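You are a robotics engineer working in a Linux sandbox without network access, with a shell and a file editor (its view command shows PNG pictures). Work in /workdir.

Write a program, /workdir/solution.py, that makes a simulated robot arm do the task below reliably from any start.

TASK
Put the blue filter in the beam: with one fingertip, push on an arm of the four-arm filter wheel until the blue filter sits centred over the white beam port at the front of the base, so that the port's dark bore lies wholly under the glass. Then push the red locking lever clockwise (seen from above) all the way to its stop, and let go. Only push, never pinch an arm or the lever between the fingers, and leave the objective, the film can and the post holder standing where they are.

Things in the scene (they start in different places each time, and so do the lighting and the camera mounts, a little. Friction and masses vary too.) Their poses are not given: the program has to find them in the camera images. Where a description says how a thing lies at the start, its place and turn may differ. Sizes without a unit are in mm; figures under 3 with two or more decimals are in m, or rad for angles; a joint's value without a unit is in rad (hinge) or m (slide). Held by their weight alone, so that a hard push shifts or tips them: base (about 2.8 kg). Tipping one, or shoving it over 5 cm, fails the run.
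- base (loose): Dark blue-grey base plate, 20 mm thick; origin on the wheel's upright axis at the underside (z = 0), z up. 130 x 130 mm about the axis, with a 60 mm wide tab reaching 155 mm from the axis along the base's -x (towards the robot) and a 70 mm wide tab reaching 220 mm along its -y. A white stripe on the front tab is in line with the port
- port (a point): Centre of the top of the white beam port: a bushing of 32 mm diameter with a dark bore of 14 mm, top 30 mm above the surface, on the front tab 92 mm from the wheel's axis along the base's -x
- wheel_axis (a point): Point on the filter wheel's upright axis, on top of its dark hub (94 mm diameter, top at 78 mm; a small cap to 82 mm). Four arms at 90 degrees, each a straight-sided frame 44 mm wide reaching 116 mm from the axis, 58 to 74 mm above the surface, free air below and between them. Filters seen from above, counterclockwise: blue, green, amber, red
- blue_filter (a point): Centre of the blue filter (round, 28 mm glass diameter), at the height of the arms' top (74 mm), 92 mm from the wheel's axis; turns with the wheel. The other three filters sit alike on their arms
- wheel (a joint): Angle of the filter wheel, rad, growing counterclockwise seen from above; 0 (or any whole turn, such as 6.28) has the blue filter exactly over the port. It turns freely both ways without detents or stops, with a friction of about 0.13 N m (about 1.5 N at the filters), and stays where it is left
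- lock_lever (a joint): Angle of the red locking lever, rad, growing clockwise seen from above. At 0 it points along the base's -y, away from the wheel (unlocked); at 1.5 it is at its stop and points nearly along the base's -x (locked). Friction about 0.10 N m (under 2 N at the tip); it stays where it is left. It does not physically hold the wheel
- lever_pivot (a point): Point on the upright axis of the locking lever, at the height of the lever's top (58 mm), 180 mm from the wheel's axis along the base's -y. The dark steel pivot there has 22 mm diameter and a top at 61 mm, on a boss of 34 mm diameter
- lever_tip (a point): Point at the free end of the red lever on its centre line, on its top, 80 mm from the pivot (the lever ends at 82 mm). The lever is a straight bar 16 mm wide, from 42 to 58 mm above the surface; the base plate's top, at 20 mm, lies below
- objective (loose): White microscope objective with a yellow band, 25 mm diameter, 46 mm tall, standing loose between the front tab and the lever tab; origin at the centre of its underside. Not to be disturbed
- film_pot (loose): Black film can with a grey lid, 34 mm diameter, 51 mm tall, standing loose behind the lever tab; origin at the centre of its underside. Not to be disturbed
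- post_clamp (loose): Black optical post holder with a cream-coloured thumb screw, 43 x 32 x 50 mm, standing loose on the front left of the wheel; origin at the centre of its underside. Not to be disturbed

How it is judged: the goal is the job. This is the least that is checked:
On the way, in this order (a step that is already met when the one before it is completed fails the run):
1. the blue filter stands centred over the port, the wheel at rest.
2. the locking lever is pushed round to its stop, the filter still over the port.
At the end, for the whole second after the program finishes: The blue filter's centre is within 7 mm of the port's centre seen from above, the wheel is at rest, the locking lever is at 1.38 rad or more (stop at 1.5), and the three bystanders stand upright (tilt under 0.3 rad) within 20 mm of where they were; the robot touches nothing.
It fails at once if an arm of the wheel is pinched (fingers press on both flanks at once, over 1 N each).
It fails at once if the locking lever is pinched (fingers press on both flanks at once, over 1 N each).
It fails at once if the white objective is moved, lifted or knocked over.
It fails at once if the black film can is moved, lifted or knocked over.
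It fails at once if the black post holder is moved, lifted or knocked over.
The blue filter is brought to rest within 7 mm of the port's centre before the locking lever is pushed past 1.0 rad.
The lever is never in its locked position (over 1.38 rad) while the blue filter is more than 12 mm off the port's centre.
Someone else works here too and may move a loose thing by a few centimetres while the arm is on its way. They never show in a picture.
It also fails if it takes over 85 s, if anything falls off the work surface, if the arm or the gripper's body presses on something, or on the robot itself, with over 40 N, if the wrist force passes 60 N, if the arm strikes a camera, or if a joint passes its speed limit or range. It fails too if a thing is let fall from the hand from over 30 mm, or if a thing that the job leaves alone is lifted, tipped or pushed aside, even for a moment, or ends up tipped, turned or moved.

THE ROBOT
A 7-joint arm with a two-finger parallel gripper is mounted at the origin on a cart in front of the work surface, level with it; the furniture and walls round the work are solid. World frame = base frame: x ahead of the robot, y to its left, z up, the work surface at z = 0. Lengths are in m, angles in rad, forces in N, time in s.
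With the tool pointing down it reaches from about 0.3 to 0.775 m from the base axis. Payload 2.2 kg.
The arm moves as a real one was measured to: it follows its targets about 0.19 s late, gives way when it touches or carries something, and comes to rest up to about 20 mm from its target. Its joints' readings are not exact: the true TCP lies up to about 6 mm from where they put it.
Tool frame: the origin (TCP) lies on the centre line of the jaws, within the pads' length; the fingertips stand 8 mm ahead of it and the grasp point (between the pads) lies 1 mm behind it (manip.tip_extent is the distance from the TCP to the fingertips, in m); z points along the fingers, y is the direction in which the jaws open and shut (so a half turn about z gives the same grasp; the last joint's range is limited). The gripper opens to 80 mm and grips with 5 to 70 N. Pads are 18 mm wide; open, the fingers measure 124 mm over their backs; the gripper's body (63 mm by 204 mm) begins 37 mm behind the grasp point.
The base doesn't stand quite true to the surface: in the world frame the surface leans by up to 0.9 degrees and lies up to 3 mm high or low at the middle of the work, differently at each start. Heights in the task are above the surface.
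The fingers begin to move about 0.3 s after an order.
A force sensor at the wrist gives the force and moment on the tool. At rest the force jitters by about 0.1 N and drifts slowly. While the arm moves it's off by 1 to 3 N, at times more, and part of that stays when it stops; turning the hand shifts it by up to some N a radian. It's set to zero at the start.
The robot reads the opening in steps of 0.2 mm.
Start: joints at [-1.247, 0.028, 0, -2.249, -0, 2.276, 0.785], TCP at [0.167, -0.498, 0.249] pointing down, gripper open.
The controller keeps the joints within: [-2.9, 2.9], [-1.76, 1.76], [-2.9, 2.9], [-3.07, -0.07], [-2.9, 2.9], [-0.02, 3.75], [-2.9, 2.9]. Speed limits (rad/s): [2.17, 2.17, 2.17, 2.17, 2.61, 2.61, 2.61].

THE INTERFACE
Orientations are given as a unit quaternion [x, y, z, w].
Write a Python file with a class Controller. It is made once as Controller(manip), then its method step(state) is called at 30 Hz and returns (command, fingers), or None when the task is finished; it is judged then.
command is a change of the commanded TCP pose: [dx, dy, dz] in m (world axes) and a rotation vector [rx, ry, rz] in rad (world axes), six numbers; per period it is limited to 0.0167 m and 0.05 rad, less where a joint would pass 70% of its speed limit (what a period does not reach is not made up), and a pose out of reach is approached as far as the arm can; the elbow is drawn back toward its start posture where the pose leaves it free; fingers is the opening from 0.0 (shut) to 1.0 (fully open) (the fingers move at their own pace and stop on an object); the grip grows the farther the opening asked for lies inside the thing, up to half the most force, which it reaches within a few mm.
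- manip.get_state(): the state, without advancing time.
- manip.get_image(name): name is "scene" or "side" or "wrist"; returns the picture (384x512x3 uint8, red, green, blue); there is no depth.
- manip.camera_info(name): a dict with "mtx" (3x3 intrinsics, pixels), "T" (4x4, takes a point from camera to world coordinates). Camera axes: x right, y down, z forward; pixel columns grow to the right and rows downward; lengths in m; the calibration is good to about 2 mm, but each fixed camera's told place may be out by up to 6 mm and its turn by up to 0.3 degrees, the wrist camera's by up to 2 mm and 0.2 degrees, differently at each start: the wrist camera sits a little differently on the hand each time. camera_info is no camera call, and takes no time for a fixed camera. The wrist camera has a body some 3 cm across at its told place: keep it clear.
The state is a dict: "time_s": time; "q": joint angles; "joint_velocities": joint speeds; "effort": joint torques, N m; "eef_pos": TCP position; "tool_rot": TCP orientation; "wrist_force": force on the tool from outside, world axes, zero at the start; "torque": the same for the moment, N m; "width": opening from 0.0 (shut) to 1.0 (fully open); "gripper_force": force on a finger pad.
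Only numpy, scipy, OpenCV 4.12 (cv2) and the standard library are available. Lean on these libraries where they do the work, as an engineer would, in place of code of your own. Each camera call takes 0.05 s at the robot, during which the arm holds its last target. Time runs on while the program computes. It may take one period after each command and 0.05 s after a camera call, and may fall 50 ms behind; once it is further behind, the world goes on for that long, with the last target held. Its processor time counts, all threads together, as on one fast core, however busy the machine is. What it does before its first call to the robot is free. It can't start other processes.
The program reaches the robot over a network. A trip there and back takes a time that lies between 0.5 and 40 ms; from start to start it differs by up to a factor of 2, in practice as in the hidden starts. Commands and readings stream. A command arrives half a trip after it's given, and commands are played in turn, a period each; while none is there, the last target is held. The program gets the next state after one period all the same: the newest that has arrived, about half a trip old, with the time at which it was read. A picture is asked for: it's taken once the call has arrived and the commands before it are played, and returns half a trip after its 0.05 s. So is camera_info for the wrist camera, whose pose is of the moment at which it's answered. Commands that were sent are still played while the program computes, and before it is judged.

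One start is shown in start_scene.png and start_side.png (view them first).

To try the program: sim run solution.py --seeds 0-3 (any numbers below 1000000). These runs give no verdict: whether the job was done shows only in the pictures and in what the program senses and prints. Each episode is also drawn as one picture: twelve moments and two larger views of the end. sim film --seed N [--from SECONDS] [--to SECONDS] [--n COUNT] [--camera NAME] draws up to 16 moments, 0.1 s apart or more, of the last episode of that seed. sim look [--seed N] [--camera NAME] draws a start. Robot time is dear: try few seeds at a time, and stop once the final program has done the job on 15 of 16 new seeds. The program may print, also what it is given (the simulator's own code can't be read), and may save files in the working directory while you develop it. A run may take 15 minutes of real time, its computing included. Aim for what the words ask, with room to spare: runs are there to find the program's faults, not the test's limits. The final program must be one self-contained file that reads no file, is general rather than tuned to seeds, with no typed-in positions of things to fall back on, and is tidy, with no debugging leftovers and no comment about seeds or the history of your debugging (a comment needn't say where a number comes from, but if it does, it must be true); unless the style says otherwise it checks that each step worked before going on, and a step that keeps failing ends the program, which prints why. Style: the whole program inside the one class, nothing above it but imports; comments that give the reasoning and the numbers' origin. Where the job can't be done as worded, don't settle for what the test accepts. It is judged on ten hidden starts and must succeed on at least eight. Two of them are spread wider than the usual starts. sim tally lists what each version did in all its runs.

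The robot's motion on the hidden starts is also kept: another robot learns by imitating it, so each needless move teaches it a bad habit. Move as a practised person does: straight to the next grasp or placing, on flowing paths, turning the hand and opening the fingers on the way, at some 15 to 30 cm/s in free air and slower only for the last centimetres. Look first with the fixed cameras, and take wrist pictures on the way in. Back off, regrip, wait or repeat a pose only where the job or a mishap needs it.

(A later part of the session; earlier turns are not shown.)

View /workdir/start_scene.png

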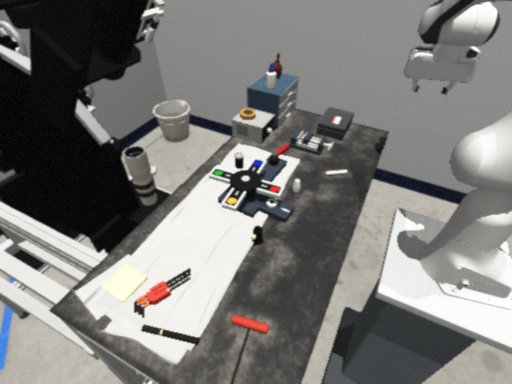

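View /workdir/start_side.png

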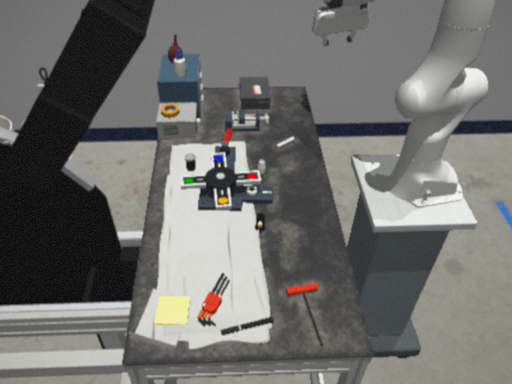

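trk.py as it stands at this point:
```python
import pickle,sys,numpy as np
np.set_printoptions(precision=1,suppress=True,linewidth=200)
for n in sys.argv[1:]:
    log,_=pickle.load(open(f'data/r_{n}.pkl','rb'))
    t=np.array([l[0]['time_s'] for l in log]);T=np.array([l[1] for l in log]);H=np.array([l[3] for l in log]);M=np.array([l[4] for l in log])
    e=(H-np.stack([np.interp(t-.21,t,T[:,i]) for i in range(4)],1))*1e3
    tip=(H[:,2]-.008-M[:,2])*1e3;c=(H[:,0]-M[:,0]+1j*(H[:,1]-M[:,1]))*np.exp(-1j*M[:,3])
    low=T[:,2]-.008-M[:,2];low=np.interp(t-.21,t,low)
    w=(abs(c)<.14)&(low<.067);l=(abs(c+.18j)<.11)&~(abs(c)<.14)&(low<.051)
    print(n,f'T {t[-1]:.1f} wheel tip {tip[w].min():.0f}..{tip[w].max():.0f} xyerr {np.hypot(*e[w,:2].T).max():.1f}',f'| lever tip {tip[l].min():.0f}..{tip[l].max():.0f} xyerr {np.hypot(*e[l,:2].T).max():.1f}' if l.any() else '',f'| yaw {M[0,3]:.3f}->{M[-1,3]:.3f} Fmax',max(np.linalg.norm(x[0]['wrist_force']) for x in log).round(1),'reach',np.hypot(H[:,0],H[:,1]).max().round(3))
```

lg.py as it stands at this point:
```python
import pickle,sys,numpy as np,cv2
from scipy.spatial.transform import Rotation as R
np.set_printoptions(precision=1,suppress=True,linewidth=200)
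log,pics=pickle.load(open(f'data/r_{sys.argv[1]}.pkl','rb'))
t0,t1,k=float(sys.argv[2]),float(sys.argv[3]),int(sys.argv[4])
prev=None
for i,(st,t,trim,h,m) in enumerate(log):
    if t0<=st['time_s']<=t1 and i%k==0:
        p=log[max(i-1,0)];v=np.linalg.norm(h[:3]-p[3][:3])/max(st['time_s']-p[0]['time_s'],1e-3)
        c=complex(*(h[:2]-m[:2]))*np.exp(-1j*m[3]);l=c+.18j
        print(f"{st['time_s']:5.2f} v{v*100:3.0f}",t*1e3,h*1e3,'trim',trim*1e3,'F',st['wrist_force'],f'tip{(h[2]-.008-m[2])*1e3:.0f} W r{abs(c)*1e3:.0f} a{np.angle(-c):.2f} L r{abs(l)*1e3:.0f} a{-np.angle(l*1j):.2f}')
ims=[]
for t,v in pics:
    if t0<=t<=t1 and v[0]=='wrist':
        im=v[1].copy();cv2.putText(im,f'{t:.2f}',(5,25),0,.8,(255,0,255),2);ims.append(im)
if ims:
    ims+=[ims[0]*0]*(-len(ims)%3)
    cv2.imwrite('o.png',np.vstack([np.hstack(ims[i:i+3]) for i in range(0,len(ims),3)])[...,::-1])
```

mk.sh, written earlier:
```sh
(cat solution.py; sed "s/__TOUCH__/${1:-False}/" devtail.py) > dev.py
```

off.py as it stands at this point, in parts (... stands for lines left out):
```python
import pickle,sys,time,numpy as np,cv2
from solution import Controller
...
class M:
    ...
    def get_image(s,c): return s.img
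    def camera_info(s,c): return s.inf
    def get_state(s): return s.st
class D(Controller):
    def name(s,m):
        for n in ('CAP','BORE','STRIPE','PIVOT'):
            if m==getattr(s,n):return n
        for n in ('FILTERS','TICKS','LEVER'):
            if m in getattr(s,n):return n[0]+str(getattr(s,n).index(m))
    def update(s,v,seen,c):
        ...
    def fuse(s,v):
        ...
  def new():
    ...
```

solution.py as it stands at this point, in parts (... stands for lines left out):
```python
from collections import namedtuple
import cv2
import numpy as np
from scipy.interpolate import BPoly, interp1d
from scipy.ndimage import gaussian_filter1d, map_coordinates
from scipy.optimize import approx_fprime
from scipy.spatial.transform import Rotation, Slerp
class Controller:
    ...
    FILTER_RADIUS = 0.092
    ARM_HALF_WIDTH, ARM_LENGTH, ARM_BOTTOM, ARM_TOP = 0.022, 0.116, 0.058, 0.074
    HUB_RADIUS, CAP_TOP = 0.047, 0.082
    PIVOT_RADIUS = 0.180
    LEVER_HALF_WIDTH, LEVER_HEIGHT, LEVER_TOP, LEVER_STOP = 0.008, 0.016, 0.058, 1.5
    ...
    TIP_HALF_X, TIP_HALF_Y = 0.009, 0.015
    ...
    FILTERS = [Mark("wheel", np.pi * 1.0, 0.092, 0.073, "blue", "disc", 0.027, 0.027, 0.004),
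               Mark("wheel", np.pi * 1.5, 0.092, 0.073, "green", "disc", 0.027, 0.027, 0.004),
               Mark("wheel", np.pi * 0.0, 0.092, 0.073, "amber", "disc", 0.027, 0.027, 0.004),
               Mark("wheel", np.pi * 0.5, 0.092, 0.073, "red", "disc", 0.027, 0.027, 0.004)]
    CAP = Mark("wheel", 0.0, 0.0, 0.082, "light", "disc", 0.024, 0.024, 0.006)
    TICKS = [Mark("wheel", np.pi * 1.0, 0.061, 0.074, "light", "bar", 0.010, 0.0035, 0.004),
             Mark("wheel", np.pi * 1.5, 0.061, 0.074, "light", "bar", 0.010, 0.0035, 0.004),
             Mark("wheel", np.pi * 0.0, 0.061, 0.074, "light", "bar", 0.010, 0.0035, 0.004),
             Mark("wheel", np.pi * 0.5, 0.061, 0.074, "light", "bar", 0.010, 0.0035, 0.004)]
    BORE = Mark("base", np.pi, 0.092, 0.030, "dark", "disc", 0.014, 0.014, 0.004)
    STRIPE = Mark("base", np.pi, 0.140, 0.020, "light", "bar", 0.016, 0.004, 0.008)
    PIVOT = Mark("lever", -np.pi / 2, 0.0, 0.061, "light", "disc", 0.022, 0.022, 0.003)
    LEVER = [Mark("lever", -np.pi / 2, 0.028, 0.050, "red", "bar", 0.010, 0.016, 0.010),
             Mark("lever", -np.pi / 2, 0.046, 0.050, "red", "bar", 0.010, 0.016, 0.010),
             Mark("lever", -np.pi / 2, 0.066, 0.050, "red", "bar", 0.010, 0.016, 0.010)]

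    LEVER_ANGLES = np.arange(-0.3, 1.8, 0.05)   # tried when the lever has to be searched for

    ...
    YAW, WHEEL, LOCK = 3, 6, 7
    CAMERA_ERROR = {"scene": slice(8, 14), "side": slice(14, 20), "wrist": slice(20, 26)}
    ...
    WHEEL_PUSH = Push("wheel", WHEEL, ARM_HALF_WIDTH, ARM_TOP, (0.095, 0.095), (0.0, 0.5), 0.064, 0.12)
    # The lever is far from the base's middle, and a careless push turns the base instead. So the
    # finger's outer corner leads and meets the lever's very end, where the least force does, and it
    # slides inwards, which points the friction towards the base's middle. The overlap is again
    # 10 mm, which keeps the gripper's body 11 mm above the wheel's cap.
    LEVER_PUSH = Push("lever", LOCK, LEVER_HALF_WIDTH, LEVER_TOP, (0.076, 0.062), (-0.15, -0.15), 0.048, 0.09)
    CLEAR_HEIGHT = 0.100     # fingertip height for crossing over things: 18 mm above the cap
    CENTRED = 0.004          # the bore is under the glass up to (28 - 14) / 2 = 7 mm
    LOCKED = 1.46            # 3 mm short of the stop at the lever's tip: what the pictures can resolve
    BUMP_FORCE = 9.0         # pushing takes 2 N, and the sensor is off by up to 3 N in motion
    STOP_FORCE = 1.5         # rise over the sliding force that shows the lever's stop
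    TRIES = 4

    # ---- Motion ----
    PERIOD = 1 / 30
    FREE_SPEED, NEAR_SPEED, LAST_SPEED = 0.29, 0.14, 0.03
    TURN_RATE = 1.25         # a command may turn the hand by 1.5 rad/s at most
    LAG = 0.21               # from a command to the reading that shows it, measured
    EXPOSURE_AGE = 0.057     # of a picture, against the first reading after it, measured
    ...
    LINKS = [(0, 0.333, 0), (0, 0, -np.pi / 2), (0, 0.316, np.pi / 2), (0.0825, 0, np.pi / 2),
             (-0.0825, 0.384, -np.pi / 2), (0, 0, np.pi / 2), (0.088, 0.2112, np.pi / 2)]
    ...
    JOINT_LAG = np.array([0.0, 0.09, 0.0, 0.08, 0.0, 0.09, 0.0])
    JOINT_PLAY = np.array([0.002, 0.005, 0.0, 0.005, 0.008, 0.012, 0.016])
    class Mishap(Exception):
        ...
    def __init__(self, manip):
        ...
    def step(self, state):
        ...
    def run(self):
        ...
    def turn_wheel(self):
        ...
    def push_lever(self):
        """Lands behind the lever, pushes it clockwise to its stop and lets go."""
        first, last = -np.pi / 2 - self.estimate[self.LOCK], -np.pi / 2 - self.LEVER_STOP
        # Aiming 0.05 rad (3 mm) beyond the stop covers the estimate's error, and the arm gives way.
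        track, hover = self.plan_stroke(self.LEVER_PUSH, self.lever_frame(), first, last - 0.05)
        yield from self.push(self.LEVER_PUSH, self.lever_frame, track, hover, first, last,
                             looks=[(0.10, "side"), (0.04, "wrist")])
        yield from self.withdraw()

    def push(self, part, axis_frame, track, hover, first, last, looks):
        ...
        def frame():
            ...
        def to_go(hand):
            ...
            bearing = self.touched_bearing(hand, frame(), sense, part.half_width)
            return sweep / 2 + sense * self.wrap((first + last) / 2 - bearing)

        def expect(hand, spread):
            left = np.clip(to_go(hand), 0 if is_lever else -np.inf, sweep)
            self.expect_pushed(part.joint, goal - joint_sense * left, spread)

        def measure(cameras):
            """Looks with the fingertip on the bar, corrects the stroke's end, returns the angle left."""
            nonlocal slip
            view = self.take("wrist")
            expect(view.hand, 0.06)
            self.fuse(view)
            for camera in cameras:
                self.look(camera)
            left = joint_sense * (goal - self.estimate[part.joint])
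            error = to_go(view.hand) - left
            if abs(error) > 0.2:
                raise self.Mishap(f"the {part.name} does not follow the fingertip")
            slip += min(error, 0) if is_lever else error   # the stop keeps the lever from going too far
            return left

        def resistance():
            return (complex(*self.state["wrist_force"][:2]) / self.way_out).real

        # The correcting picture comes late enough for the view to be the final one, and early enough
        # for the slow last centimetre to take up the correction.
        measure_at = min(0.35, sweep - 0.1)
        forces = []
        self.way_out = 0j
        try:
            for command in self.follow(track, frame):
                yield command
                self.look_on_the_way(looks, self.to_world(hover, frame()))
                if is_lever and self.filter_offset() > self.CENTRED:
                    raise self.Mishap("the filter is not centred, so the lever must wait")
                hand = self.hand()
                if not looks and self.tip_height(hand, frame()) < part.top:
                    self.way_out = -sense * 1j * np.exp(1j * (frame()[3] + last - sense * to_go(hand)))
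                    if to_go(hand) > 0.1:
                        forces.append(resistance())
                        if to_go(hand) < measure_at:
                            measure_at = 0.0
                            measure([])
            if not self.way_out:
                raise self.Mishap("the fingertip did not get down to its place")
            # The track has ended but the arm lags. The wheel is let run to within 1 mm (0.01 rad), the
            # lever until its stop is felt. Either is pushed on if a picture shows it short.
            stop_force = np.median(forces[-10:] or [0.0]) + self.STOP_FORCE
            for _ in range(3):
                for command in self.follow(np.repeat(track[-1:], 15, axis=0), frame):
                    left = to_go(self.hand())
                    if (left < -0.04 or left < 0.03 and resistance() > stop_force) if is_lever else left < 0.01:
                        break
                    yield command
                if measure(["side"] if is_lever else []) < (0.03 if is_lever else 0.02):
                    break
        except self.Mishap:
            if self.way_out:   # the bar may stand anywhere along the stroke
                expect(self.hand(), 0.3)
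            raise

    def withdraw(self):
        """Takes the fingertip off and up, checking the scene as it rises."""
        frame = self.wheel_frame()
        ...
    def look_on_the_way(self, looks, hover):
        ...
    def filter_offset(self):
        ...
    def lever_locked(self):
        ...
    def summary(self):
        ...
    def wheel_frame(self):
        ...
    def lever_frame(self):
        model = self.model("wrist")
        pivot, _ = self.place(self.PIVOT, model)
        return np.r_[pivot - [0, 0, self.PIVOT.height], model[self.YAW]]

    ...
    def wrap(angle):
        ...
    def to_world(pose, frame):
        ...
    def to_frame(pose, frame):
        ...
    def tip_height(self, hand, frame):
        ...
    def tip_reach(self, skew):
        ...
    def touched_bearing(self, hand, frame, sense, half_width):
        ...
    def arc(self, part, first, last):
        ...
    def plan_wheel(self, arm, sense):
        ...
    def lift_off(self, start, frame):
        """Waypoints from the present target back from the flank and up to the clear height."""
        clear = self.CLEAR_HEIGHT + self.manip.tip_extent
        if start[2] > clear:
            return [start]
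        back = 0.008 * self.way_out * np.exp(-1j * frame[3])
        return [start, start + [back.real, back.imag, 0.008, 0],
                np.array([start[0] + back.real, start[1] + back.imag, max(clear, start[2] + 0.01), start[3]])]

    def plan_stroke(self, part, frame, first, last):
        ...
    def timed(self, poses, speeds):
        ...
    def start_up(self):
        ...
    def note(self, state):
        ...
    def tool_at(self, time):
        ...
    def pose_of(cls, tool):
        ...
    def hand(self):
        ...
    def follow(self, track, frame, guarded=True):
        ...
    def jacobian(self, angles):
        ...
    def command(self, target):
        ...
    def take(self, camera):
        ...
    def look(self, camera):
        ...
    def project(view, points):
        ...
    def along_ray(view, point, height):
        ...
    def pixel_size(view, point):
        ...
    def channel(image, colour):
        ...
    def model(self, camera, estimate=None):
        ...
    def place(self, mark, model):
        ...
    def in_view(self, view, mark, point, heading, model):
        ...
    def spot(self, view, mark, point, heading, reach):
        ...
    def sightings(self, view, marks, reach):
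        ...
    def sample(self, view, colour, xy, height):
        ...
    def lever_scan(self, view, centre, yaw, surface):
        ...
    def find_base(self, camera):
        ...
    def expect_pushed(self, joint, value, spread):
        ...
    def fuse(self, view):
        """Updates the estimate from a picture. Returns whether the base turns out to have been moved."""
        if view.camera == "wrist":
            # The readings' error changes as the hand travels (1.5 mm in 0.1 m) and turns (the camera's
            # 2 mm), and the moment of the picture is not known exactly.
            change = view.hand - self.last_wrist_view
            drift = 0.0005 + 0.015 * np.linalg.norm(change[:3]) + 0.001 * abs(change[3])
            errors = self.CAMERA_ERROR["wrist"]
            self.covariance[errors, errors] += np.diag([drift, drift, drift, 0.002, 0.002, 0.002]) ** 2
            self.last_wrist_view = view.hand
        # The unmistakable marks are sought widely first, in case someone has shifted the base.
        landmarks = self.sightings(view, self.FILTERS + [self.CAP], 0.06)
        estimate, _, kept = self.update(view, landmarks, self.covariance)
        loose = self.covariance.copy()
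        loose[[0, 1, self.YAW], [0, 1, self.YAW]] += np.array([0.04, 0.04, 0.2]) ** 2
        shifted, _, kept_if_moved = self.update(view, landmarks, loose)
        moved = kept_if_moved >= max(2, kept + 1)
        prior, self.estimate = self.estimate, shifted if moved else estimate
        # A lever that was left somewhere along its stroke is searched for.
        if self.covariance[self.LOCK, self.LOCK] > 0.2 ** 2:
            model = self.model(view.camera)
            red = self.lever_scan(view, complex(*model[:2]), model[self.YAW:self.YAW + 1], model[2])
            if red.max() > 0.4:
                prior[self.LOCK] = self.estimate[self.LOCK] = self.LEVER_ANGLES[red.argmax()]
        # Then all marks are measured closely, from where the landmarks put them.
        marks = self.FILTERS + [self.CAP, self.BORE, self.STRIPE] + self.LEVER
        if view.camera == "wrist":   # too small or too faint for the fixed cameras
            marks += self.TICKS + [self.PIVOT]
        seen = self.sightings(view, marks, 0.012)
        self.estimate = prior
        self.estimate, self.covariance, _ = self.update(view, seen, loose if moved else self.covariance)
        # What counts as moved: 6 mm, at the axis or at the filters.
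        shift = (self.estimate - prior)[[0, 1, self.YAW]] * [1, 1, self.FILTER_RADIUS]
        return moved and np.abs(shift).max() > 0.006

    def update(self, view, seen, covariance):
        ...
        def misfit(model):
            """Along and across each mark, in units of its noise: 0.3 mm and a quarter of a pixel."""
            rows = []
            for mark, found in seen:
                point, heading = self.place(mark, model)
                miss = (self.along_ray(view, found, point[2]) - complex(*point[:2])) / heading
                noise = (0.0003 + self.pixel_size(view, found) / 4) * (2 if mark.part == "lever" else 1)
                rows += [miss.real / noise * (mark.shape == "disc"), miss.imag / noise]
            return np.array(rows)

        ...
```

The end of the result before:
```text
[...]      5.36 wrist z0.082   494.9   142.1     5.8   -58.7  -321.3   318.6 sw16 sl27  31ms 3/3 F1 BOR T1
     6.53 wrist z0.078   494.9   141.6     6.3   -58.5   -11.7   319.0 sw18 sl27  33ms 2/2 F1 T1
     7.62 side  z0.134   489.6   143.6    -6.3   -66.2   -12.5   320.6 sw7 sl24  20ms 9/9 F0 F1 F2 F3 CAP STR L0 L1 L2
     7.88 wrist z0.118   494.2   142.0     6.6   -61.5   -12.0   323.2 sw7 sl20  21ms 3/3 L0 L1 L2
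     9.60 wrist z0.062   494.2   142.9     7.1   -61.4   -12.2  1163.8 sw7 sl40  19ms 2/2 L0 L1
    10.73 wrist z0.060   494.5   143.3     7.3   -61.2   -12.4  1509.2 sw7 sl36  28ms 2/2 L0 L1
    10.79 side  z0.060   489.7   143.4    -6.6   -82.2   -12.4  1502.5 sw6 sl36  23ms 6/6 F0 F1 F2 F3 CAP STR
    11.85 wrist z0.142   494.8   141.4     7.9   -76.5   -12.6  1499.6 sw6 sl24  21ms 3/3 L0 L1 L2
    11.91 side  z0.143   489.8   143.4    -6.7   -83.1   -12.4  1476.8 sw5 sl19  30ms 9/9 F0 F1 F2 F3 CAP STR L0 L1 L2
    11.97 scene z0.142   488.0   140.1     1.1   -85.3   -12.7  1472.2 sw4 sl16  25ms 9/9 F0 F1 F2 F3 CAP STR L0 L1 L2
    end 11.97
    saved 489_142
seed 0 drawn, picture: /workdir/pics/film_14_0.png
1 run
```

```bash
cd /workdir; python3 trk.py 489_142; python3 lg.py 489_142 3 13 3
```

View /workdir/o.png

```text
489_142 T 11.8 wheel tip 62..68 xyerr 6.1 | lever tip 44..47 xyerr 7.6 | yaw -0.065->-0.077 Fmax 6.6 reach 0.525
 3.13 v 27 [ 417.9  204.6  146.1 -114.4] [ 410.1  185.3  165.7 -135.4] trim [-3.6  3.2 -4.1  0.7] F [-0.9  0.7  0.1] tip151 W r96 a-0.41 L r236 a2.76
 3.23 v 21 [ 422.9  212.2  133.4 -110.7] [ 411.8  202.   149.7 -120.4] trim [-3.4  2.5 -3.6  0.8] F [-0.8 -0.2 -1.1] tip135 W r103 a-0.56 L r251 a2.79
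 3.39 v 13 [ 425.3  215.8  120.3 -109.4] [ 417.   215.9  130.1 -107.5] trim [-2.9  1.1 -1.7 -0.1] F [-1.2 -0.2  0.1] tip116 W r108 a-0.69 L r262 a2.82
 3.49 v 10 [ 425.1  215.8  108.  -108.8] [ 419.6  220.1  120.6 -105.1] trim [-2.1 -0.1  0.  -1. ] F [-0.7  0.6 -0.3] tip107 W r109 a-0.73 L r265 a2.83
 3.59 v  9 [ 423.1  213.7   96.6 -108.5] [ 421.3  220.5  111.8 -104.6] trim [-1.5 -1.2  2.  -1.9] F [-0.7  0.5  0.3] tip98 W r108 a-0.75 L r265 a2.84
 3.69 v 10 [ 420.   210.1   86.8 -108.4] [ 420.6  218.2  102.  -104.1] trim [-0.6 -1.7  3.5 -2.8] F [-0.9 -0.6  0.2] tip88 W r107 a-0.73 L r263 a2.83
 3.79 v 11 [ 415.5  204.1   80.5 -107.6] [ 418.9  215.    92.2 -103.7] trim [ 0.2 -2.   4.5 -3.6] F [-0.7 -0.6  0.2] tip78 W r106 a-0.69 L r261 a2.82
 3.89 v 10 [409.8 195.4  78.3 -96.5] [ 416.2  210.1   83.5 -103.3] trim [ 1.  -2.   5.4 -4.5] F [-0.6  0.  -1.1] tip69 W r105 a-0.64 L r257 a2.81
 3.99 v  8 [404.1 185.2  78.1 -58.4] [ 413.3  203.7   78.5 -103.7] trim [ 1.6 -1.8  5.9 -5.4] F [-1.   0.7  0. ] tip64 W r103 a-0.58 L r251 a2.79
 4.09 v  9 [399.6 174.2  78.1   9.3] [410.2 196.1  76.4 -91.8] trim [ 1.8 -1.7  6.3 -6.3] F [-0.7 -0.4 -0.1] tip62 W r101 a-0.50 L r245 a2.77
 4.19 v  9 [396.4 162.7  78.1  90.7] [406.6 187.7  76.6 -52.4] trim [ 1.5 -1.8  6.6 -8.1] F [-0.   0.4 -0.9] tip63 W r100 a-0.41 L r238 a2.74
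 4.29 v 10 [394.7 150.9  78.1 173.5] [402.9 179.4  77.9  12.2] trim [  1.1  -2.4   6.7 -10.1] F [-1.   1.9 -1.3] tip64 W r100 a-0.32 L r232 a2.72
 4.39 v 11 [394.3 139.   78.1 256.1] [399.5 169.2  79.1  88. ] trim [  0.5  -3.3   6.6 -11.4] F [-1.7  2.6 -1.5] tip65 W r100 a-0.21 L r223 a2.69
 4.49 v 13 [395.4 127.1  78.1 338.4] [397.4 157.   79.7 166.5] trim [  0.1  -4.3   6.4 -11.8] F [-1.   2.5 -1.9] tip66 W r100 a-0.08 L r213 a2.66
 4.59 v 14 [397.8 115.4  78.1 420.6] [396.8 143.6  80.  246.5] trim [ -0.4  -5.    6.  -11.7] F [-0.4  1.5 -1.9] tip66 W r99 a0.05 L r201 a2.63
 4.69 v 14 [401.6 104.1  78.1 502.6] [397.7 129.9  80.2 328.1] trim [ -0.8  -5.4   5.7 -11.4] F [-1.6  0.2 -0. ] tip66 W r99 a0.19 L r189 a2.60
 4.79 v 13 [406.6  93.3  78.1 584.3] [400.1 117.   80.2 410.6] trim [ -1.3  -5.5   5.3 -11. ] F [-1.5  0.8 -0.4] tip66 W r99 a0.32 L r176 a2.58
 4.89 v 12 [413.   83.2  78.1 665.9] [403.2 105.1  79.9 493.2] trim [ -1.7  -5.6   4.9 -10.8] F [-0.7  0.8  0.7] tip66 W r100 a0.44 L r164 a2.56
 4.99 v 12 [420.2  74.   78.1 745.8] [406.   93.5  79.7 575.4] trim [ -1.8  -5.4   4.6 -10.6] F [-0.4  0.7  0.1] tip66 W r103 a0.56 L r153 a2.54
 5.09 v 11 [427.8  66.4  78.1 819. ] [409.9  82.8  80.3 656.8] trim [ -1.5  -5.2   4.3 -10.5] F [-2.5  0.8 -1.7] tip66 W r105 a0.67 L r142 a2.52
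 5.19 v 11 [434.5  60.6  78.1 879. ] [415.7  73.3  81.3 735.4] trim [ -0.9  -4.9   3.7 -10.2] F [-2.7 -1.2 -1.1] tip67 W r106 a0.77 L r130 a2.52
 5.36 v 10 [439.8  56.6  78.  925.1] [427.5  61.2  81.5 848.3] trim [-0.2 -4.6  3.1 -9.3] F [-2.2  0.2  0.4] tip68 W r105 a0.93 L r114 a2.56
 5.46 v  7 [444.   53.4  77.9 964. ] [433.8  56.8  81.1 890.6] trim [ 0.5 -4.4  2.5 -7.4] F [-2.6 -1.1  1.2] tip67 W r105 a1.01 L r107 a2.59
 5.56 v  5 [447.2  51.3  77.9 993.1] [438.   54.2  80.7 924. ] trim [ 1.  -4.   2.1 -6.2] F [-2.3 -0.9  1.9] tip67 W r105 a1.06 L r103 a2.62
 5.66 v  4 [ 449.6   49.9   77.8 1013.3] [441.7  51.8  80.5 959.7] trim [ 1.3 -3.6  1.6 -6.2] F [-2.1 -0.5  1.4] tip67 W r105 a1.10 L r99 a2.64
 5.76 v  4 [ 451.    49.1   77.8 1024.1] [445.3  49.8  80.5 989.3] trim [ 1.6 -3.3  1.1 -6. ] F [-2.1 -1.1  1.3] tip67 W r105 a1.14 L r96 a2.66
 5.86 v  3 [ 451.3   48.9   77.8 1027.4] [ 448.1   48.2   80.2 1010.5] trim [ 1.8 -3.   0.7 -5.8] F [-2.1 -0.7  0.9] tip66 W r105 a1.17 L r93 a2.68
 5.96 v  2 [ 451.4   48.9   77.8 1027.9] [ 449.8   46.9   79.7 1022.1] trim [ 2.1 -2.6  0.3 -5.6] F [-1.9 -0.4  0.6] tip66 W r105 a1.19 L r91 a2.69
 6.06 v  1 [ 451.4   48.9   77.8 1027.9] [ 450.1   46.1   79.1 1023.6] trim [ 2.3 -2.1  0.  -5.1] F [-2.  -0.6  0.7] tip65 W r106 a1.19 L r90 a2.69
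 6.16 v  0 [ 451.4   48.9   77.8 1027.9] [ 450.    45.9   78.8 1022.5] trim [ 2.5 -1.6 -0.2 -4.3] F [-2.  -0.9  0.7] tip65 W r106 a1.19 L r90 a2.69
 6.26 v  0 [ 451.4   48.9   77.8 1027.9] [ 450.1   46.    78.6 1020.8] trim [ 2.7 -1.  -0.3 -3.1] F [-2.5 -1.5  1.2] tip65 W r106 a1.19 L r90 a2.69
 6.36 v  0 [ 451.4   48.9   77.8 1027.9] [ 450.1   46.1   78.5 1019.6] trim [ 3.  -0.5 -0.5 -1.7] F [-2.4 -1.6  0.9] tip65 W r106 a1.19 L r90 a2.69
 6.53 v  0 [ 451.4   48.9   77.8 1027.9] [ 450.1   46.3   78.3 1020.1] trim [ 3.2 -0.1 -0.6 -0.2] F [-2.8 -2.   1. ] tip64 W r105 a1.19 L r91 a2.70
 6.62 v  0 [ 450.8   48.9   78.4 1027.9] [ 450.1   46.4   78.2 1021. ] trim [ 3.4  0.4 -0.6  1.1] F [-2.8 -2.   1.1] tip64 W r105 a1.19 L r91 a2.70
 6.72 v  0 [ 448.7   49.    81.8 1027.9] [ 450.1   46.5   78.1 1021.7] trim [ 3.7  0.8 -0.7  2.3] F [-2. -2.  1.] tip64 W r105 a1.19 L r91 a2.70
 6.83 v  0 [ 445.7   49.1   90.3 1027.9] [ 450.    46.7   77.9 1024.1] trim [ 3.9  1.2 -0.7  3.1] F [-1.1 -1.6  0.3] tip64 W r105 a1.19 L r91 a2.70
 6.92 v  2 [ 444.9   46.8  102.9 1028.2] [ 449.1   47.1   78.4 1028.5] trim [ 3.9  1.6 -0.3  3.3] F [-1.6 -1.  -0.5] tip64 W r105 a1.18 L r92 a2.69
 7.03 v  7 [ 448.8   37.   115.8 1029.3] [ 448.4   46.9   83.6 1031.1] trim [3.6 2.  0.5 2.9] F [-1.1 -1.5 -1.2] tip69 W r105 a1.17 L r92 a2.68
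 7.12 v 15 [ 457.3   17.4  124.8 1031.3] [ 450.2   44.7   95.8 1033. ] trim [2.8 2.4 1.6 2.1] F [-2.4 -0.4 -0.1] tip82 W r107 a1.20 L r90 a2.69
 7.22 v 22 [ 468.3   -7.7  128.5 1033.8] [ 457.4   37.8  113.1 1035.5] trim [1.4 2.7 2.2 1. ] F [-1.2  0.   0.1] tip99 W r110 a1.28 L r81 a2.74
 7.33 v 22 [ 479.4  -33.3  128.4 1036.2] [ 466.3   23.9  127.9 1039.2] trim [-0.4  2.2  1.8 -0.3] F [-0.   0.3  1.4] tip114 W r121 a1.39 L r65 a2.80
 7.42 v 25 [ 489.7  -56.8  126.  1038.4] [ 474.1    2.4  134.4 1044.4] trim [-1.9  1.   0.8 -2.1] F [-1.8  0.2  1.2] tip120 W r141 a1.48 L r42 a2.83
 7.53 v 29 [ 498.5  -77.1  121.6 1040.4] [ 481.2  -24.4  134.8 1048.8] trim [-2.6 -0.3 -0.4 -4.3] F [-0.9 -0.6  0.5] tip121 W r167 a1.55 L r14 a2.85
 7.68 v 25 [ 505.6  -93.6  114.8 1041.1] [ 492.5  -65.8  127.4 1049.2] trim [-2.5 -0.6 -1.1 -6.3] F [-2.1 -3.   0.5] tip113 W r207 a1.62 L r29 a-0.35
 7.78 v 17 [ 510.1 -105.1  105.6 1041.3] [ 498.4  -83.   120.6 1046.5] trim [-2.1 -0.5 -1.4 -7.5] F [-0.6 -1.3 -0.3] tip106 W r225 a1.65 L r47 a-0.37
 7.94 v 14 [ 511.1 -110.9   95.5 1041. ] [ 506.6 -101.   107.7 1046.4] trim [-1.9 -0.1 -0.9 -8.5] F [-1.1 -1.6  0.7] tip93 W r243 a1.68 L r68 a-0.42
 8.04 v 11 [ 509.2 -112.9   86.1 1040.6] [ 509.1 -107.5   98.6 1045.6] trim [-1.6 -0.  -0.2 -9.3] F [-0.9 -1.6 -0.2] tip84 W r250 a1.69 L r75 a-0.42
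 8.14 v 10 [ 506.3 -113.8   77.5 1040.4] [ 508.6 -110.8   89.1 1044. ] trim [-1.2  0.2  1.2 -9.9] F [-1.7 -2.   0.2] tip74 W r253 a1.69 L r77 a-0.40
 8.24 v 10 [ 503.1 -114.7   69.5 1040.4] [ 506.3 -112.1   79.4 1040.9] trim [ -0.7   0.1   2.5 -10.1] F [-0.9 -1.4  0.4] tip65 W r254 a1.68 L r78 a-0.36
 8.34 v  8 [ 498.4 -115.4   63.4 1040.3] [ 504.  -112.4   70.9 1039.2] trim [ -0.2  -0.1   3.9 -10. ] F [-1.3 -1.8  0.8] tip56 W r255 a1.67 L r78 a-0.33
 8.44 v  7 [ 491.5 -116.1   60.6 1039.3] [ 501.2 -112.7   63.9 1038. ] trim [ 0.3 -0.4  5.1 -9.6] F [-1.4 -1.6 -0.3] tip49 W r255 a1.66 L r77 a-0.30
 8.54 v  5 [ 483.  -116.4   60.  1024. ] [ 497.7 -113.3   59.8 1038.5] trim [ 0.6 -0.8  6.  -9.2] F [-1.2 -1.1 -0.2] tip45 W r255 a1.65 L r77 a-0.25
 8.64 v  5 [ 474.2 -115.6   60.   970.3] [ 494.1 -114.7   58.5 1029.5] trim [ 0.4 -1.1  6.5 -8.1] F [-0.8 -2.3 -0.4] tip44 W r257 a1.63 L r78 a-0.20
 8.74 v  7 [ 465.6 -113.2   60.   873.6] [ 488.1 -116.3   58.6 1010.7] trim [-0.2 -1.2  6.8 -5.4] F [-0.  -1.5  0.2] tip44 W r258 a1.61 L r79 a-0.12
 8.84 v  9 [ 457.5 -109.5   60.   755.3] [ 480.  -117.3   59.7  964.3] trim [-1.1 -1.   6.9 -2.8] F [-1.2 -1.3 -0.6] tip45 W r260 a1.58 L r80 a-0.02
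 8.94 v  8 [ 449.9 -104.8   60.   632.5] [ 471.4 -117.3   60.9  881.3] trim [-2.  -0.5  6.8 -1.6] F [-0.5 -2.8 -1.5] tip46 W r260 a1.54 L r81 a0.08
 9.04 v  9 [443.  -99.3  60.  508.3] [ 462.7 -115.6   61.5  776. ] trim [-2.8  0.5  6.6 -2.5] F [-0.6 -3.9 -0.1] tip47 W r259 a1.51 L r81 a0.19
 9.14 v 10 [436.8 -93.1  60.  383.8] [ 453.9 -112.2   61.6  659.3] trim [-3.5  1.6  6.3 -4.8] F [-0.1 -4.   0.5] tip47 W r257 a1.47 L r80 a0.31
 9.24 v 10 [431.7 -86.6  60.  262.7] [ 445.6 -106.8   61.7  536.5] trim [-3.9  2.9  6.  -7.6] F [-1.  -3.7 -0.8] tip47 W r253 a1.44 L r79 a0.44
 9.34 v 10 [427.7 -80.3  60.  152. ] [438.2 -99.6  61.8 411.5] trim [ -4.1   4.    5.7 -10.4] F [-0.9 -3.6 -0.1] tip47 W r248 a1.40 L r77 a0.57
 9.44 v 10 [424.9 -74.6  60.   57.5] [431.8 -91.5  61.8 289.3] trim [ -4.1   4.9   5.4 -13.1] F [-2.2 -3.1  1.6] tip47 W r242 a1.37 L r74 a0.70
 9.60 v  9 [423.  -69.8  60.1 -19.8] [424.3 -79.   61.4 116.5] trim [ -3.9   5.4   5.1 -15.5] F [-1.  -3.8  2. ] tip46 W r233 a1.33 L r72 a0.89
 9.70 v  6 [421.8 -65.6  60.3 -83. ] [421.4 -72.7  61.2  40.2] trim [ -3.5   5.5   4.9 -18.4] F [-2.3 -2.2  0.6] tip46 W r228 a1.31 L r71 a0.98
 9.80 v  4 [ 421.   -62.2   60.4 -134.1] [419.7 -68.7  61.1 -19.9] trim [ -2.9   5.4   4.7 -20. ] F [-2.4 -2.2  0.8] tip46 W r224 a1.29 L r71 a1.04
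 9.90 v  3 [ 420.5  -59.8   60.5 -169.9] [418.7 -65.7  60.9 -81.5] trim [ -2.3   5.3   4.6 -19.2] F [-3.1 -2.   0.3] tip46 W r222 a1.28 L r71 a1.09
10.00 v  3 [ 420.3  -58.7   60.5 -186.7] [ 418.3  -62.7   60.6 -133.4] trim [ -1.8   5.3   4.5 -18.4] F [-2.5 -1.7  0.1] tip45 W r219 a1.28 L r70 a1.13
10.10 v  2 [ 420.2  -58.4   60.5 -190.5] [ 418.3  -60.2   60.4 -169.7] trim [ -1.4   5.3   4.5 -17.8] F [-3.4 -5.5  1.3] tip45 W r217 a1.27 L r69 a1.16
10.20 v  0 [ 420.2  -58.4   60.5 -190.6] [ 418.2  -60.2   60.4 -189.6] trim [ -1.    5.5   4.5 -17.2] F [-3.3 -2.9  0.7] tip45 W r217 a1.27 L r69 a1.16
10.30 v  0 [ 420.2  -58.4   60.5 -190.6] [ 418.2  -60.2   60.4 -192.7] trim [ -0.6   5.8   4.5 -16.6] F [-3.3 -3.2  0.9] tip45 W r217 a1.27 L r69 a1.16
10.40 v  0 [ 420.2  -58.4   60.5 -190.6] [ 418.2  -60.2   60.4 -192.7] trim [ -0.3   6.1   4.6 -16.3] F [-3.4 -3.1  0.7] tip45 W r217 a1.27 L r69 a1.16
10.50 v  0 [ 420.2  -58.4   60.5 -190.6] [ 418.2  -60.2   60.4 -192.7] trim [  0.1   6.4   4.6 -15.9] F [-3.3 -3.   0.9] tip45 W r217 a1.27 L r69 a1.16
10.60 v  0 [ 420.2  -58.4   60.5 -190.6] [ 418.2  -60.2   60.4 -192.7] trim [  0.4   6.7   4.6 -15.5] F [-3.1 -3.   1. ] tip45 W r217 a1.27 L r69 a1.16
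10.82 v  0 [ 420.2  -58.5   60.6 -190.6] [ 418.2  -60.1   60.4 -192.5] trim [  0.8   7.1   4.6 -15.2] F [-3.6 -3.9  0.8] tip45 W r217 a1.29 L r67 a1.13
10.93 v  0 [ 420.2  -59.5   61.8 -190.6] [ 418.2  -60.1   60.4 -192.5] trim [  1.2   7.4   4.7 -14.8] F [-3.7 -4.   0.7] tip45 W r217 a1.29 L r67 a1.13
11.03 v  0 [ 420.2  -62.1   66.8 -190.6] [ 418.3  -60.1   60.4 -192.6] trim [  1.5   7.7   4.7 -14.5] F [-3.8 -4.1  0.9] tip45 W r217 a1.29 L r67 a1.13
11.12 v  1 [ 420.1  -65.    76.8 -190.6] [ 418.6  -60.1   60.9 -189.9] trim [  1.8   7.9   4.8 -14.4] F [-2.8 -3.6 -2.6] tip46 W r217 a1.29 L r67 a1.13
11.22 v  4 [ 420.1  -66.3   89.9 -190.6] [ 419.6  -60.1   63.7 -187.9] trim [  2.    7.7   5.1 -14.8] F [-1.4 -2.1 -2.4] tip49 W r216 a1.29 L r66 a1.13
11.32 v 11 [ 420.1  -66.4  103.9 -190.6] [ 421.1  -59.3   72.4 -192.3] trim [  1.9   7.    5.7 -14.8] F [-2.1 -0.8 -1.1] tip57 W r215 a1.30 L r64 a1.13
11.43 v 17 [ 420.1  -66.4  117.4 -190.6] [ 423.4  -57.5   87.3 -194.4] trim [  1.5   5.6   6.1 -14.2] F [-0.7 -1.4 -2.2] tip72 W r213 a1.31 L r61 a1.14
11.53 v 18 [ 420.1  -66.4  128.1 -190.6] [ 425.2  -56.8  105.3 -194.7] trim [  0.7   3.9   5.8 -13.4] F [-1.1 -0.4 -1.1] tip90 W r211 a1.31 L r59 a1.15
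11.62 v 17 [ 420.1  -66.4  133.7 -190.6] [ 426.3  -58.1  122.8 -194.6] trim [ -0.4   2.3   4.8 -12.7] F [-1.3 -0.7  1.2] tip108 W r212 a1.32 L r59 a1.12
11.72 v 12 [ 420.1  -66.4  135.1 -190.6] [ 427.1  -61.1  136.4 -194.9] trim [ -1.6   1.1   3.3 -12. ] F [-0.7 -0.9  1.9] tip121 W r215 a1.33 L r59 a1.07
```

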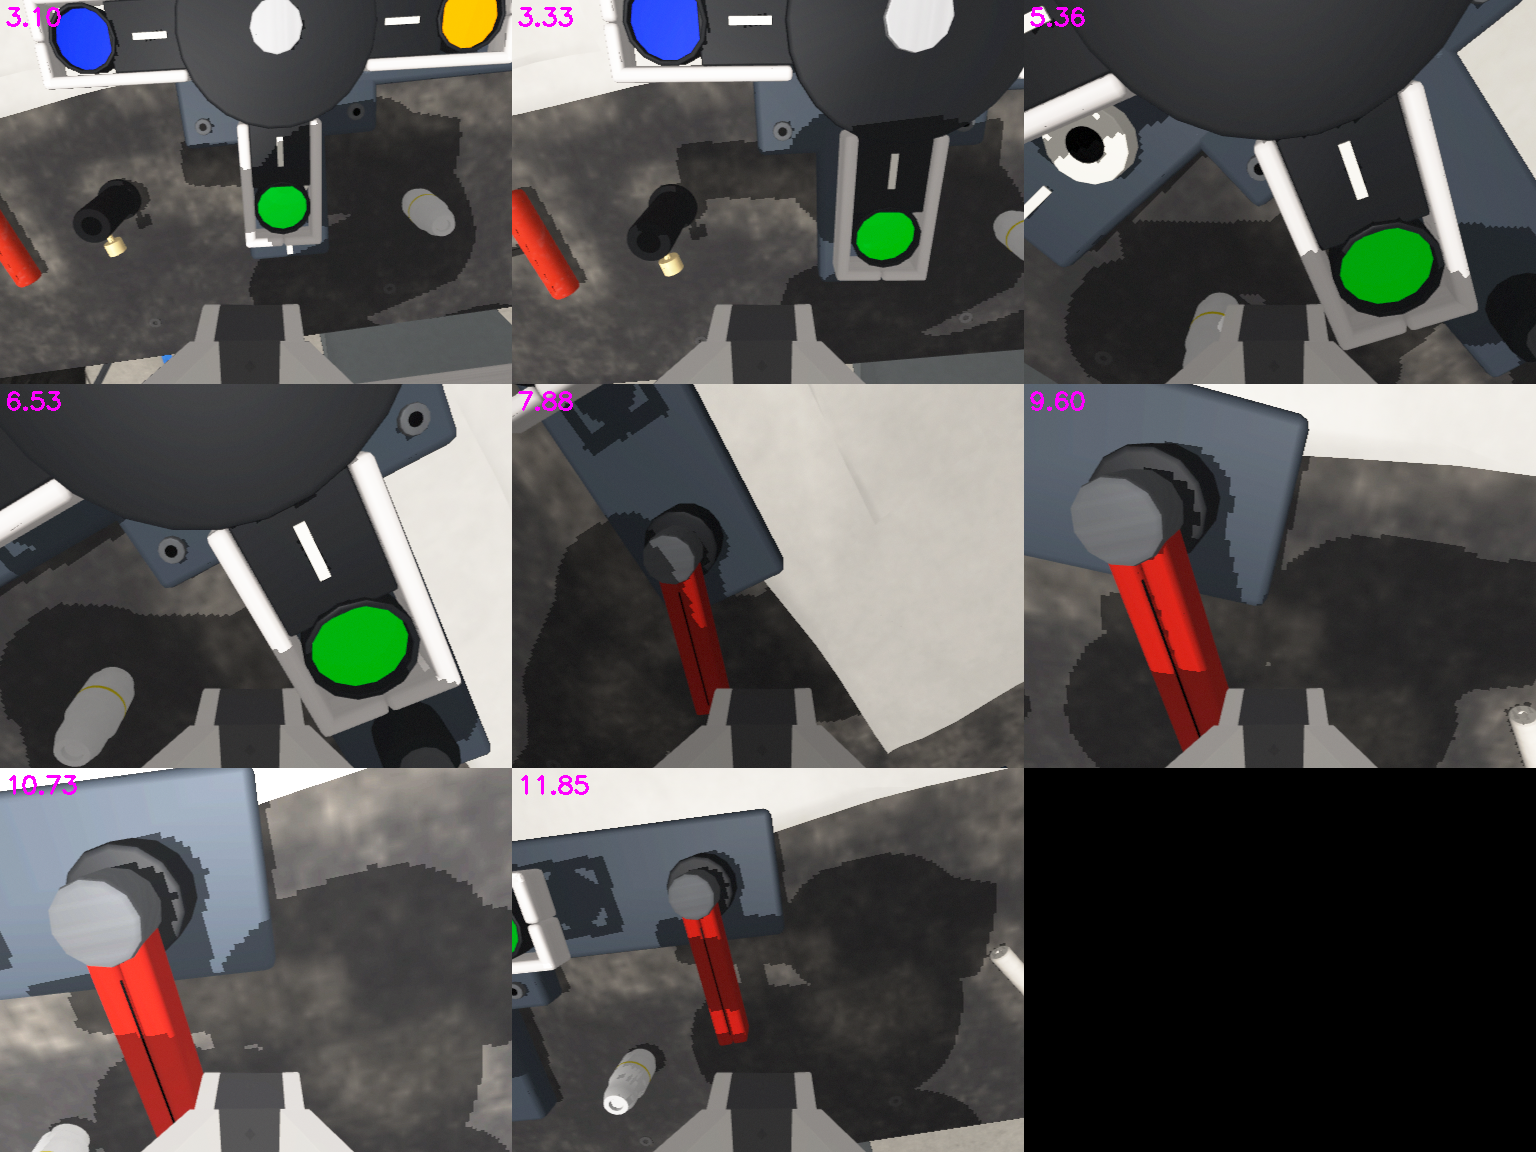

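```bash
cd /workdir; cat > ed.py <<'E'
s=open('solution.py').read()
def rep(a,b,c=None):
    global s
    if c is None:
        assert s.count(a)==1,a
        s=s.replace(a,b)
    else:
        i=s.index(a);j=s.index(b,i);s=s[:i]+c+s[j:]
def save(): open('solution.py','w').write(s)
E
python3 - <<'E'
from ed import *
rep('    PIVOT = Mark(','    LEVER = [','')
rep("marks += self.TICKS + [self.PIVOT]","marks += self.TICKS")
rep("# too small or too faint for the fixed cameras","# too small for the fixed cameras")
rep('''        pivot, _ = self.place(self.PIVOT, model)
        return np.r_[pivot - [0, 0, self.PIVOT.height], model[self.YAW]]''','''        foot, _ = self.place(self.LEVER[0]._replace(radius=0.0, height=0.0), model)
        return np.r_[foot, model[self.YAW]]''')
rep('''"""Along and across each mark, in units of its noise: 0.3 mm and a quarter of a pixel."""''','''"""Along and across each mark, in units of its noise.

            The noise is 0.3 mm and a quarter of a pixel; a whole one for the lever, whose flanks blur it.
            """''')
rep('''(0.0003 + self.pixel_size(view, found) / 4) * (2 if mark.part == "lever" else 1)''','''0.0003 + self.pixel_size(view, found) * (1.0 if mark.part == "lever" else 0.25)''')
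rep("    STOP_FORCE = 1.5         # rise over the sliding force that shows the lever's stop\n","")
rep("    LOCKED = 1.46            # 3 mm short of the stop at the lever's tip: what the pictures can resolve","    LOCKED = 1.45            # the stop, less what the pictures of the lever may be out by")
rep('''        # Aiming 0.05 rad (3 mm) beyond the stop covers the estimate's error, and the arm gives way.
''','''        # Aiming 0.07 rad (4 mm) beyond the stop covers the estimate's error, and the arm gives way.
''')
rep("last - 0.05)","last - 0.07)")
rep('        def measure(cameras):','        except self.Mishap:\n            if self.way_out','''        def measure(camera):
            """Looks with the fingertip on the bar, corrects the stroke's end, returns the angle left."""
            nonlocal slip
            view = self.take(camera)
            expect(view.hand, 0.06)
            self.fuse(view)
            left = joint_sense * (goal - self.estimate[part.joint])
            error = to_go(view.hand) - left
            if abs(error) > 0.2:
                raise self.Mishap(f"the {part.name} does not follow the fingertip")
            if camera == "wrist":   # the only camera that sees the bar against the hand
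                slip += min(error, 0) if is_lever else error   # the lever cannot go too far
            return left

        # One picture is taken 0.35 rad from the end, in time for the slow last centimetre to take up
        # a correction: of the wheel's angle, or of the base's turn under the push on the lever.
        measure_at = min(0.35, sweep - 0.1)
        self.way_out = 0j
        try:
            for command in self.follow(track, frame):
                yield command
                self.look_on_the_way(looks, self.to_world(hover, frame()))
                if is_lever and self.filter_offset() > self.CENTRED:
                    raise self.Mishap("the filter is not centred, so the lever must wait")
                hand = self.hand()
                if not looks and self.tip_height(hand, frame()) < part.top:
                    self.way_out = -sense * 1j * np.exp(1j * (frame()[3] + last - sense * to_go(hand)))
                    if 0.1 < to_go(hand) < measure_at:
                        measure_at = 0.0
                        measure("side" if is_lever else "wrist")
            if not self.way_out:
                raise self.Mishap("the fingertip did not get down to its place")
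            # The arm is given its lag to arrive. If a picture then shows the bar more than 0.025 rad
            # (2 mm) short, the fingertip pushes on; the joints' friction needs longer for that.
            for patience in (self.LAG, 0.8, 0.8):
                for command in self.follow(np.repeat(track[-1:], round(patience / self.PERIOD), axis=0), frame):
                    yield command
                    if to_go(self.hand()) < (-0.03 if is_lever else 0.008):
                        break
                if measure("wrist") < 0.025:
                    break
''')
rep('''        back = 0.008 * self.way_out * np.exp(-1j * frame[3])
        return [start, start + [back.real, back.imag, 0.008, 0],''','''        back = 0.015 * self.way_out * np.exp(-1j * frame[3])
        return [start, start + [back.real, back.imag, 0.004, 0],''')
save()
E
sed -i "s/'STRIPE','PIVOT'/'STRIPE'/" devtail.py off.py; sh mk.sh; sim run dev.py --seeds 1-4
```

```text
seed 1: ran (14.42 s, 0.05 s of it while the program computed)
  peaks (forces smoothed over 0.04 s; joint_speed as a share of its limit): {'wrist_N': 7.34, 'joint_speed': 0.48}
  printed:
    Done: blue filter 2.5 mm from the port's centre, lever at 1.49 rad.
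     0.07 scene z0.246   507.1   184.5    -5.3   681.9  2211.1   202.5 sw9 sl50  24ms 8/8 F0 F1 F2 F3 CAP STR L1 L2
     0.17 side  z0.246   502.8   182.7    -0.6   675.5  2214.2   201.1 sw7 sl38  25ms 10/10 F0 F1 F2 F3 CAP BOR STR L0 L1 L2
     3.17 side  z0.221   502.8   182.5    -0.9   673.4  2215.3   200.4 sw5 sl32  27ms 10/10 F0 F1 F2 F3 CAP BOR STR L0 L1 L2
     3.88 wrist z0.179   510.6   179.4     1.0   680.2  2216.2   181.0 sw4 sl25  34ms 9/9 F0 F1 F3 CAP BOR L1 T0 T1 T3
     4.21 wrist z0.140   510.9   179.8     0.7   680.2  2216.0   181.9 sw4 sl25  25ms 5/5 F0 F1 CAP T0 T1
     6.67 wrist z0.073   506.6   182.9     1.5   681.5   363.3   182.9 sw18 sl25  20ms 2/2 F0 T0
     7.58 wrist z0.073   506.6   183.9     2.0   681.9    25.0   183.0 sw18 sl25  24ms 2/2 F0 T0
     8.93 side  z0.133   502.8   181.6    -2.0   669.6    28.3   182.9 sw7 sl23  29ms 9/9 F0 F1 F2 F3 CAP STR L0 L1 L2
     9.19 wrist z0.107   503.2   181.9     2.3   676.2    29.2   181.7 sw7 sl22  23ms 2/2 L0 L1
    11.05 side  z0.059   502.8   181.5    -2.0   666.3    28.9  1171.2 sw7 sl36  22ms 8/8 F0 F1 F2 F3 CAP L0 L1 L2
    11.91 wrist z0.059   503.1   182.1     2.5   674.2    29.0  1491.7 sw7 sl38  23ms 2/2 L0 L1
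    13.00 wrist z0.135   504.1   181.3     3.5   674.1    29.0  1496.1 sw7 sl26  24ms 3/3 L0 L1 L2
    13.06 side  z0.137   502.8   181.7    -1.8   667.0    28.5  1490.5 sw6 sl21  24ms 9/9 F0 F1 F2 F3 CAP STR L0 L1 L2
    13.12 scene z0.136   507.2   184.2    -5.6   671.7    26.8  1492.7 sw5 sl19  26ms 9/9 F0 F1 F2 F3 CAP STR L0 L1 L2
    end 13.12
    saved 505_184
seed 2: ran (13.78 s, 0.06 s of it while the program computed)
  peaks (forces smoothed over 0.04 s; joint_speed as a share of its limit): {'wrist_N': 2.97, 'joint_speed': 0.52}
  printed:
    Done: blue filter 1.5 mm from the port's centre, lever at 1.47 rad.
     0.07 scene z0.246   623.6    -3.6    -8.4  -731.0 -2657.1   254.5 sw10 sl55  32ms 9/9 F0 F1 F2 F3 CAP STR L0 L1 L2
     0.18 side  z0.246   633.7    -2.5    -8.6  -728.4 -2655.7   231.0 sw7 sl42  25ms 9/9 F0 F1 F2 F3 CAP STR L0 L1 L2
     2.38 side  z0.227   633.8    -3.8    -9.8  -728.0 -2655.0   226.1 sw6 sl35  23ms 9/9 F0 F1 F2 F3 CAP STR L0 L1 L2
     2.98 wrist z0.179   628.5   -12.1     1.3  -731.1 -2651.0   213.8 sw4 sl32  30ms 5/5 F2 BOR STR T1 T2
     3.20 wrist z0.145   628.6   -11.2     0.5  -731.6 -2651.2   214.1 sw3 sl31  30ms 5/5 F2 BOR STR T1 T2
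     6.12 wrist z0.073   627.6   -13.4     1.6  -731.7  -342.9   214.1 sw18 sl31  19ms 2/2 F2 T2
     6.85 wrist z0.072   627.7   -13.6     1.7  -731.7     1.0   214.0 sw18 sl31  27ms 2/2 F2 T2
     8.28 side  z0.123   633.9    -5.1   -11.0  -727.6    14.6   212.4 sw8 sl28  23ms 9/9 F0 F1 F2 F3 CAP STR L0 L1 L2
     8.71 wrist z0.111   626.7   -13.6     2.0  -732.4    14.1   231.8 sw8 sl21  19ms 3/3 L0 L1 L2
    10.51 side  z0.056   633.9    -6.3   -12.0  -727.4    15.5  1174.6 sw6 sl60  23ms 6/6 F0 F1 F2 F3 CAP STR
    11.24 wrist z0.056   629.7   -11.3     3.7  -731.9    15.1  1487.8 sw6 sl38  26ms 2/2 L0 L1
    12.38 wrist z0.136   629.0   -12.7     5.3  -731.1    15.0  1478.4 sw6 sl26  25ms 3/3 L0 L1 L2
    12.43 side  z0.137   633.9    -6.7   -12.4  -727.6    15.7  1470.7 sw5 sl22  18ms 9/9 F0 F1 F2 F3 CAP STR L0 L1 L2
    12.48 scene z0.137   625.3    -6.4   -11.1  -730.7    16.5  1465.6 sw5 sl20  27ms 9/9 F0 F1 F2 F3 CAP STR L0 L1 L2
    end 12.48
    saved 629_-3
seed 3: ran (13.45 s, 0.1 s of it while the program computed)
  peaks (forces smoothed over 0.04 s; joint_speed as a share of its limit): {'wrist_N': 4.57, 'joint_speed': 0.53}
  printed:
    Done: blue filter 0.1 mm from the port's centre, lever at 1.51 rad.
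     0.07 scene z0.246   680.8    43.2     0.6  -187.9  1157.0    73.9 sw10 sl54  32ms 9/9 F0 F1 F2 F3 CAP STR L0 L1 L2
     0.17 side  z0.246   679.3    38.6     2.0  -188.7  1155.6    92.8 sw7 sl41  21ms 9/9 F0 F1 F2 F3 CAP STR L0 L1 L2
     2.27 side  z0.225   679.3    38.5     1.9  -188.2  1155.2    99.7 sw6 sl35  24ms 9/9 F0 F1 F2 F3 CAP STR L0 L1 L2
     2.89 wrist z0.180   681.9    33.9     0.0  -194.1  1156.6   125.8 sw5 sl26  20ms 6/6 F0 BOR L0 L1 L2 T0
     3.15 wrist z0.145   682.4    35.8     1.9  -186.9  1159.1   143.3 sw5 sl23  32ms 4/4 F0 CAP T0 T1
     4.75 wrist z0.078   682.9    38.9     1.8  -185.7   366.8   144.3 sw17 sl23  28ms 2/2 F0 T0
     5.62 wrist z0.074   683.4    40.0     2.1  -185.3    33.8   144.7 sw18 sl23  18ms 2/2 F0 T0
     6.48 wrist z0.074   683.4    40.2     2.1  -185.0    15.5   144.8 sw18 sl23  22ms 2/2 F0 T0
     7.84 side  z0.130   679.5    37.5     1.1  -183.2    -0.7   146.2 sw8 sl22  27ms 8/8 F0 F1 F2 F3 CAP STR L1 L2
     8.10 wrist z0.110   681.2    40.0     2.5  -181.9    -0.0   147.6 sw8 sl21  20ms 2/2 L0 L1
     9.99 side  z0.059   679.7    37.4     0.7  -213.6     1.3  1173.9 sw6 sl55  27ms 8/8 F0 F1 F2 F3 CAP BOR STR L0
    10.86 wrist z0.058   682.4    40.7     3.0  -211.5     1.3  1502.0 sw6 sl38  22ms 2/2 L0 L1
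    11.99 wrist z0.136   682.5    38.3     4.8  -211.2     1.2  1499.9 sw6 sl26  20ms 3/3 L0 L1 L2
    12.05 side  z0.136   679.7    37.8     0.9  -218.9     0.3  1497.5 sw5 sl22  25ms 9/9 F0 F1 F2 F3 CAP STR L0 L1 L2
    12.10 scene z0.135   682.6    41.8    -1.5  -217.3     0.6  1505.1 sw5 sl20  29ms 9/9 F0 F1 F2 F3 CAP STR L0 L1 L2
    end 12.10
    saved 680_41
seed 4: ran (14.22 s, 0.05 s of it while the program computed)
  peaks (forces smoothed over 0.04 s; joint_speed as a share of its limit): {'wrist_N': 6.75, 'joint_speed': 0.5}
  printed:
    Done: blue filter 1.6 mm from the port's centre, lever at 1.49 rad.
     0.06 scene z0.246   611.9   128.7     0.3  -240.2 -2626.0   117.2 sw9 sl52  26ms 9/9 F0 F1 F2 F3 CAP STR L0 L1 L2
     0.17 side  z0.246   612.5   129.5    -3.2  -239.9 -2628.5   138.4 sw6 sl39  21ms 10/10 F0 F1 F2 F3 CAP BOR STR L0 L1 L2
     2.90 side  z0.217   612.6   128.9    -3.8  -240.2 -2629.3   144.0 sw5 sl33  20ms 10/10 F0 F1 F2 F3 CAP BOR STR L0 L1 L2
     3.49 wrist z0.178   617.4   126.5     2.5  -242.7 -2624.6   129.9 sw3 sl29  32ms 8/8 F0 F2 CAP BOR STR T0 T1 T2
     3.78 wrist z0.142   617.6   127.6     2.2  -243.9 -2623.9   131.1 sw3 sl29  25ms 6/6 F0 F1 CAP BOR T0 T1
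     6.64 wrist z0.075   614.5   130.7     2.6  -241.7  -305.4   131.3 sw15 sl29  20ms 3/3 F1 BOR T1
     7.53 wrist z0.075   614.6   130.1     3.2  -241.5   -14.2   131.4 sw17 sl29  33ms 2/2 F1 T1
     8.70 side  z0.134   612.6   128.0    -4.7  -241.4   -17.4   135.2 sw8 sl26  23ms 8/8 F0 F1 F2 F3 CAP STR L1 L2
     8.96 wrist z0.117   613.1   130.9     3.9  -242.9   -16.1   141.7 sw7 sl24  23ms 2/2 L0 L1
    10.85 side  z0.062   612.7   127.6    -5.1  -240.8   -17.5  1169.7 sw6 sl54  22ms 7/7 F0 F1 F2 F3 CAP STR L0
    11.72 wrist z0.061   613.0   130.8     3.9  -241.8   -17.5  1509.1 sw6 sl37  17ms 2/2 L0 L1
    12.81 wrist z0.138   612.9   129.1     5.0  -241.2   -17.6  1501.4 sw6 sl25  24ms 3/3 L0 L1 L2
    12.87 side  z0.140   612.7   127.4    -5.3  -240.5   -18.0  1495.2 sw5 sl21  30ms 9/9 F0 F1 F2 F3 CAP STR L0 L1 L2
    12.93 scene z0.139   611.7   129.0     0.6  -240.3   -17.7  1491.0 sw4 sl19  24ms 9/9 F0 F1 F2 F3 CAP STR L0 L1 L2
    end 12.93
    saved 612_129
seed 1 drawn, picture: /workdir/pics/film_18_1.png
seed 2 drawn, picture: /workdir/pics/film_18_2.png
seed 3 drawn, picture: /workdir/pics/film_18_3.png
seed 4 drawn, picture: /workdir/pics/film_18_4.png
4 run
```

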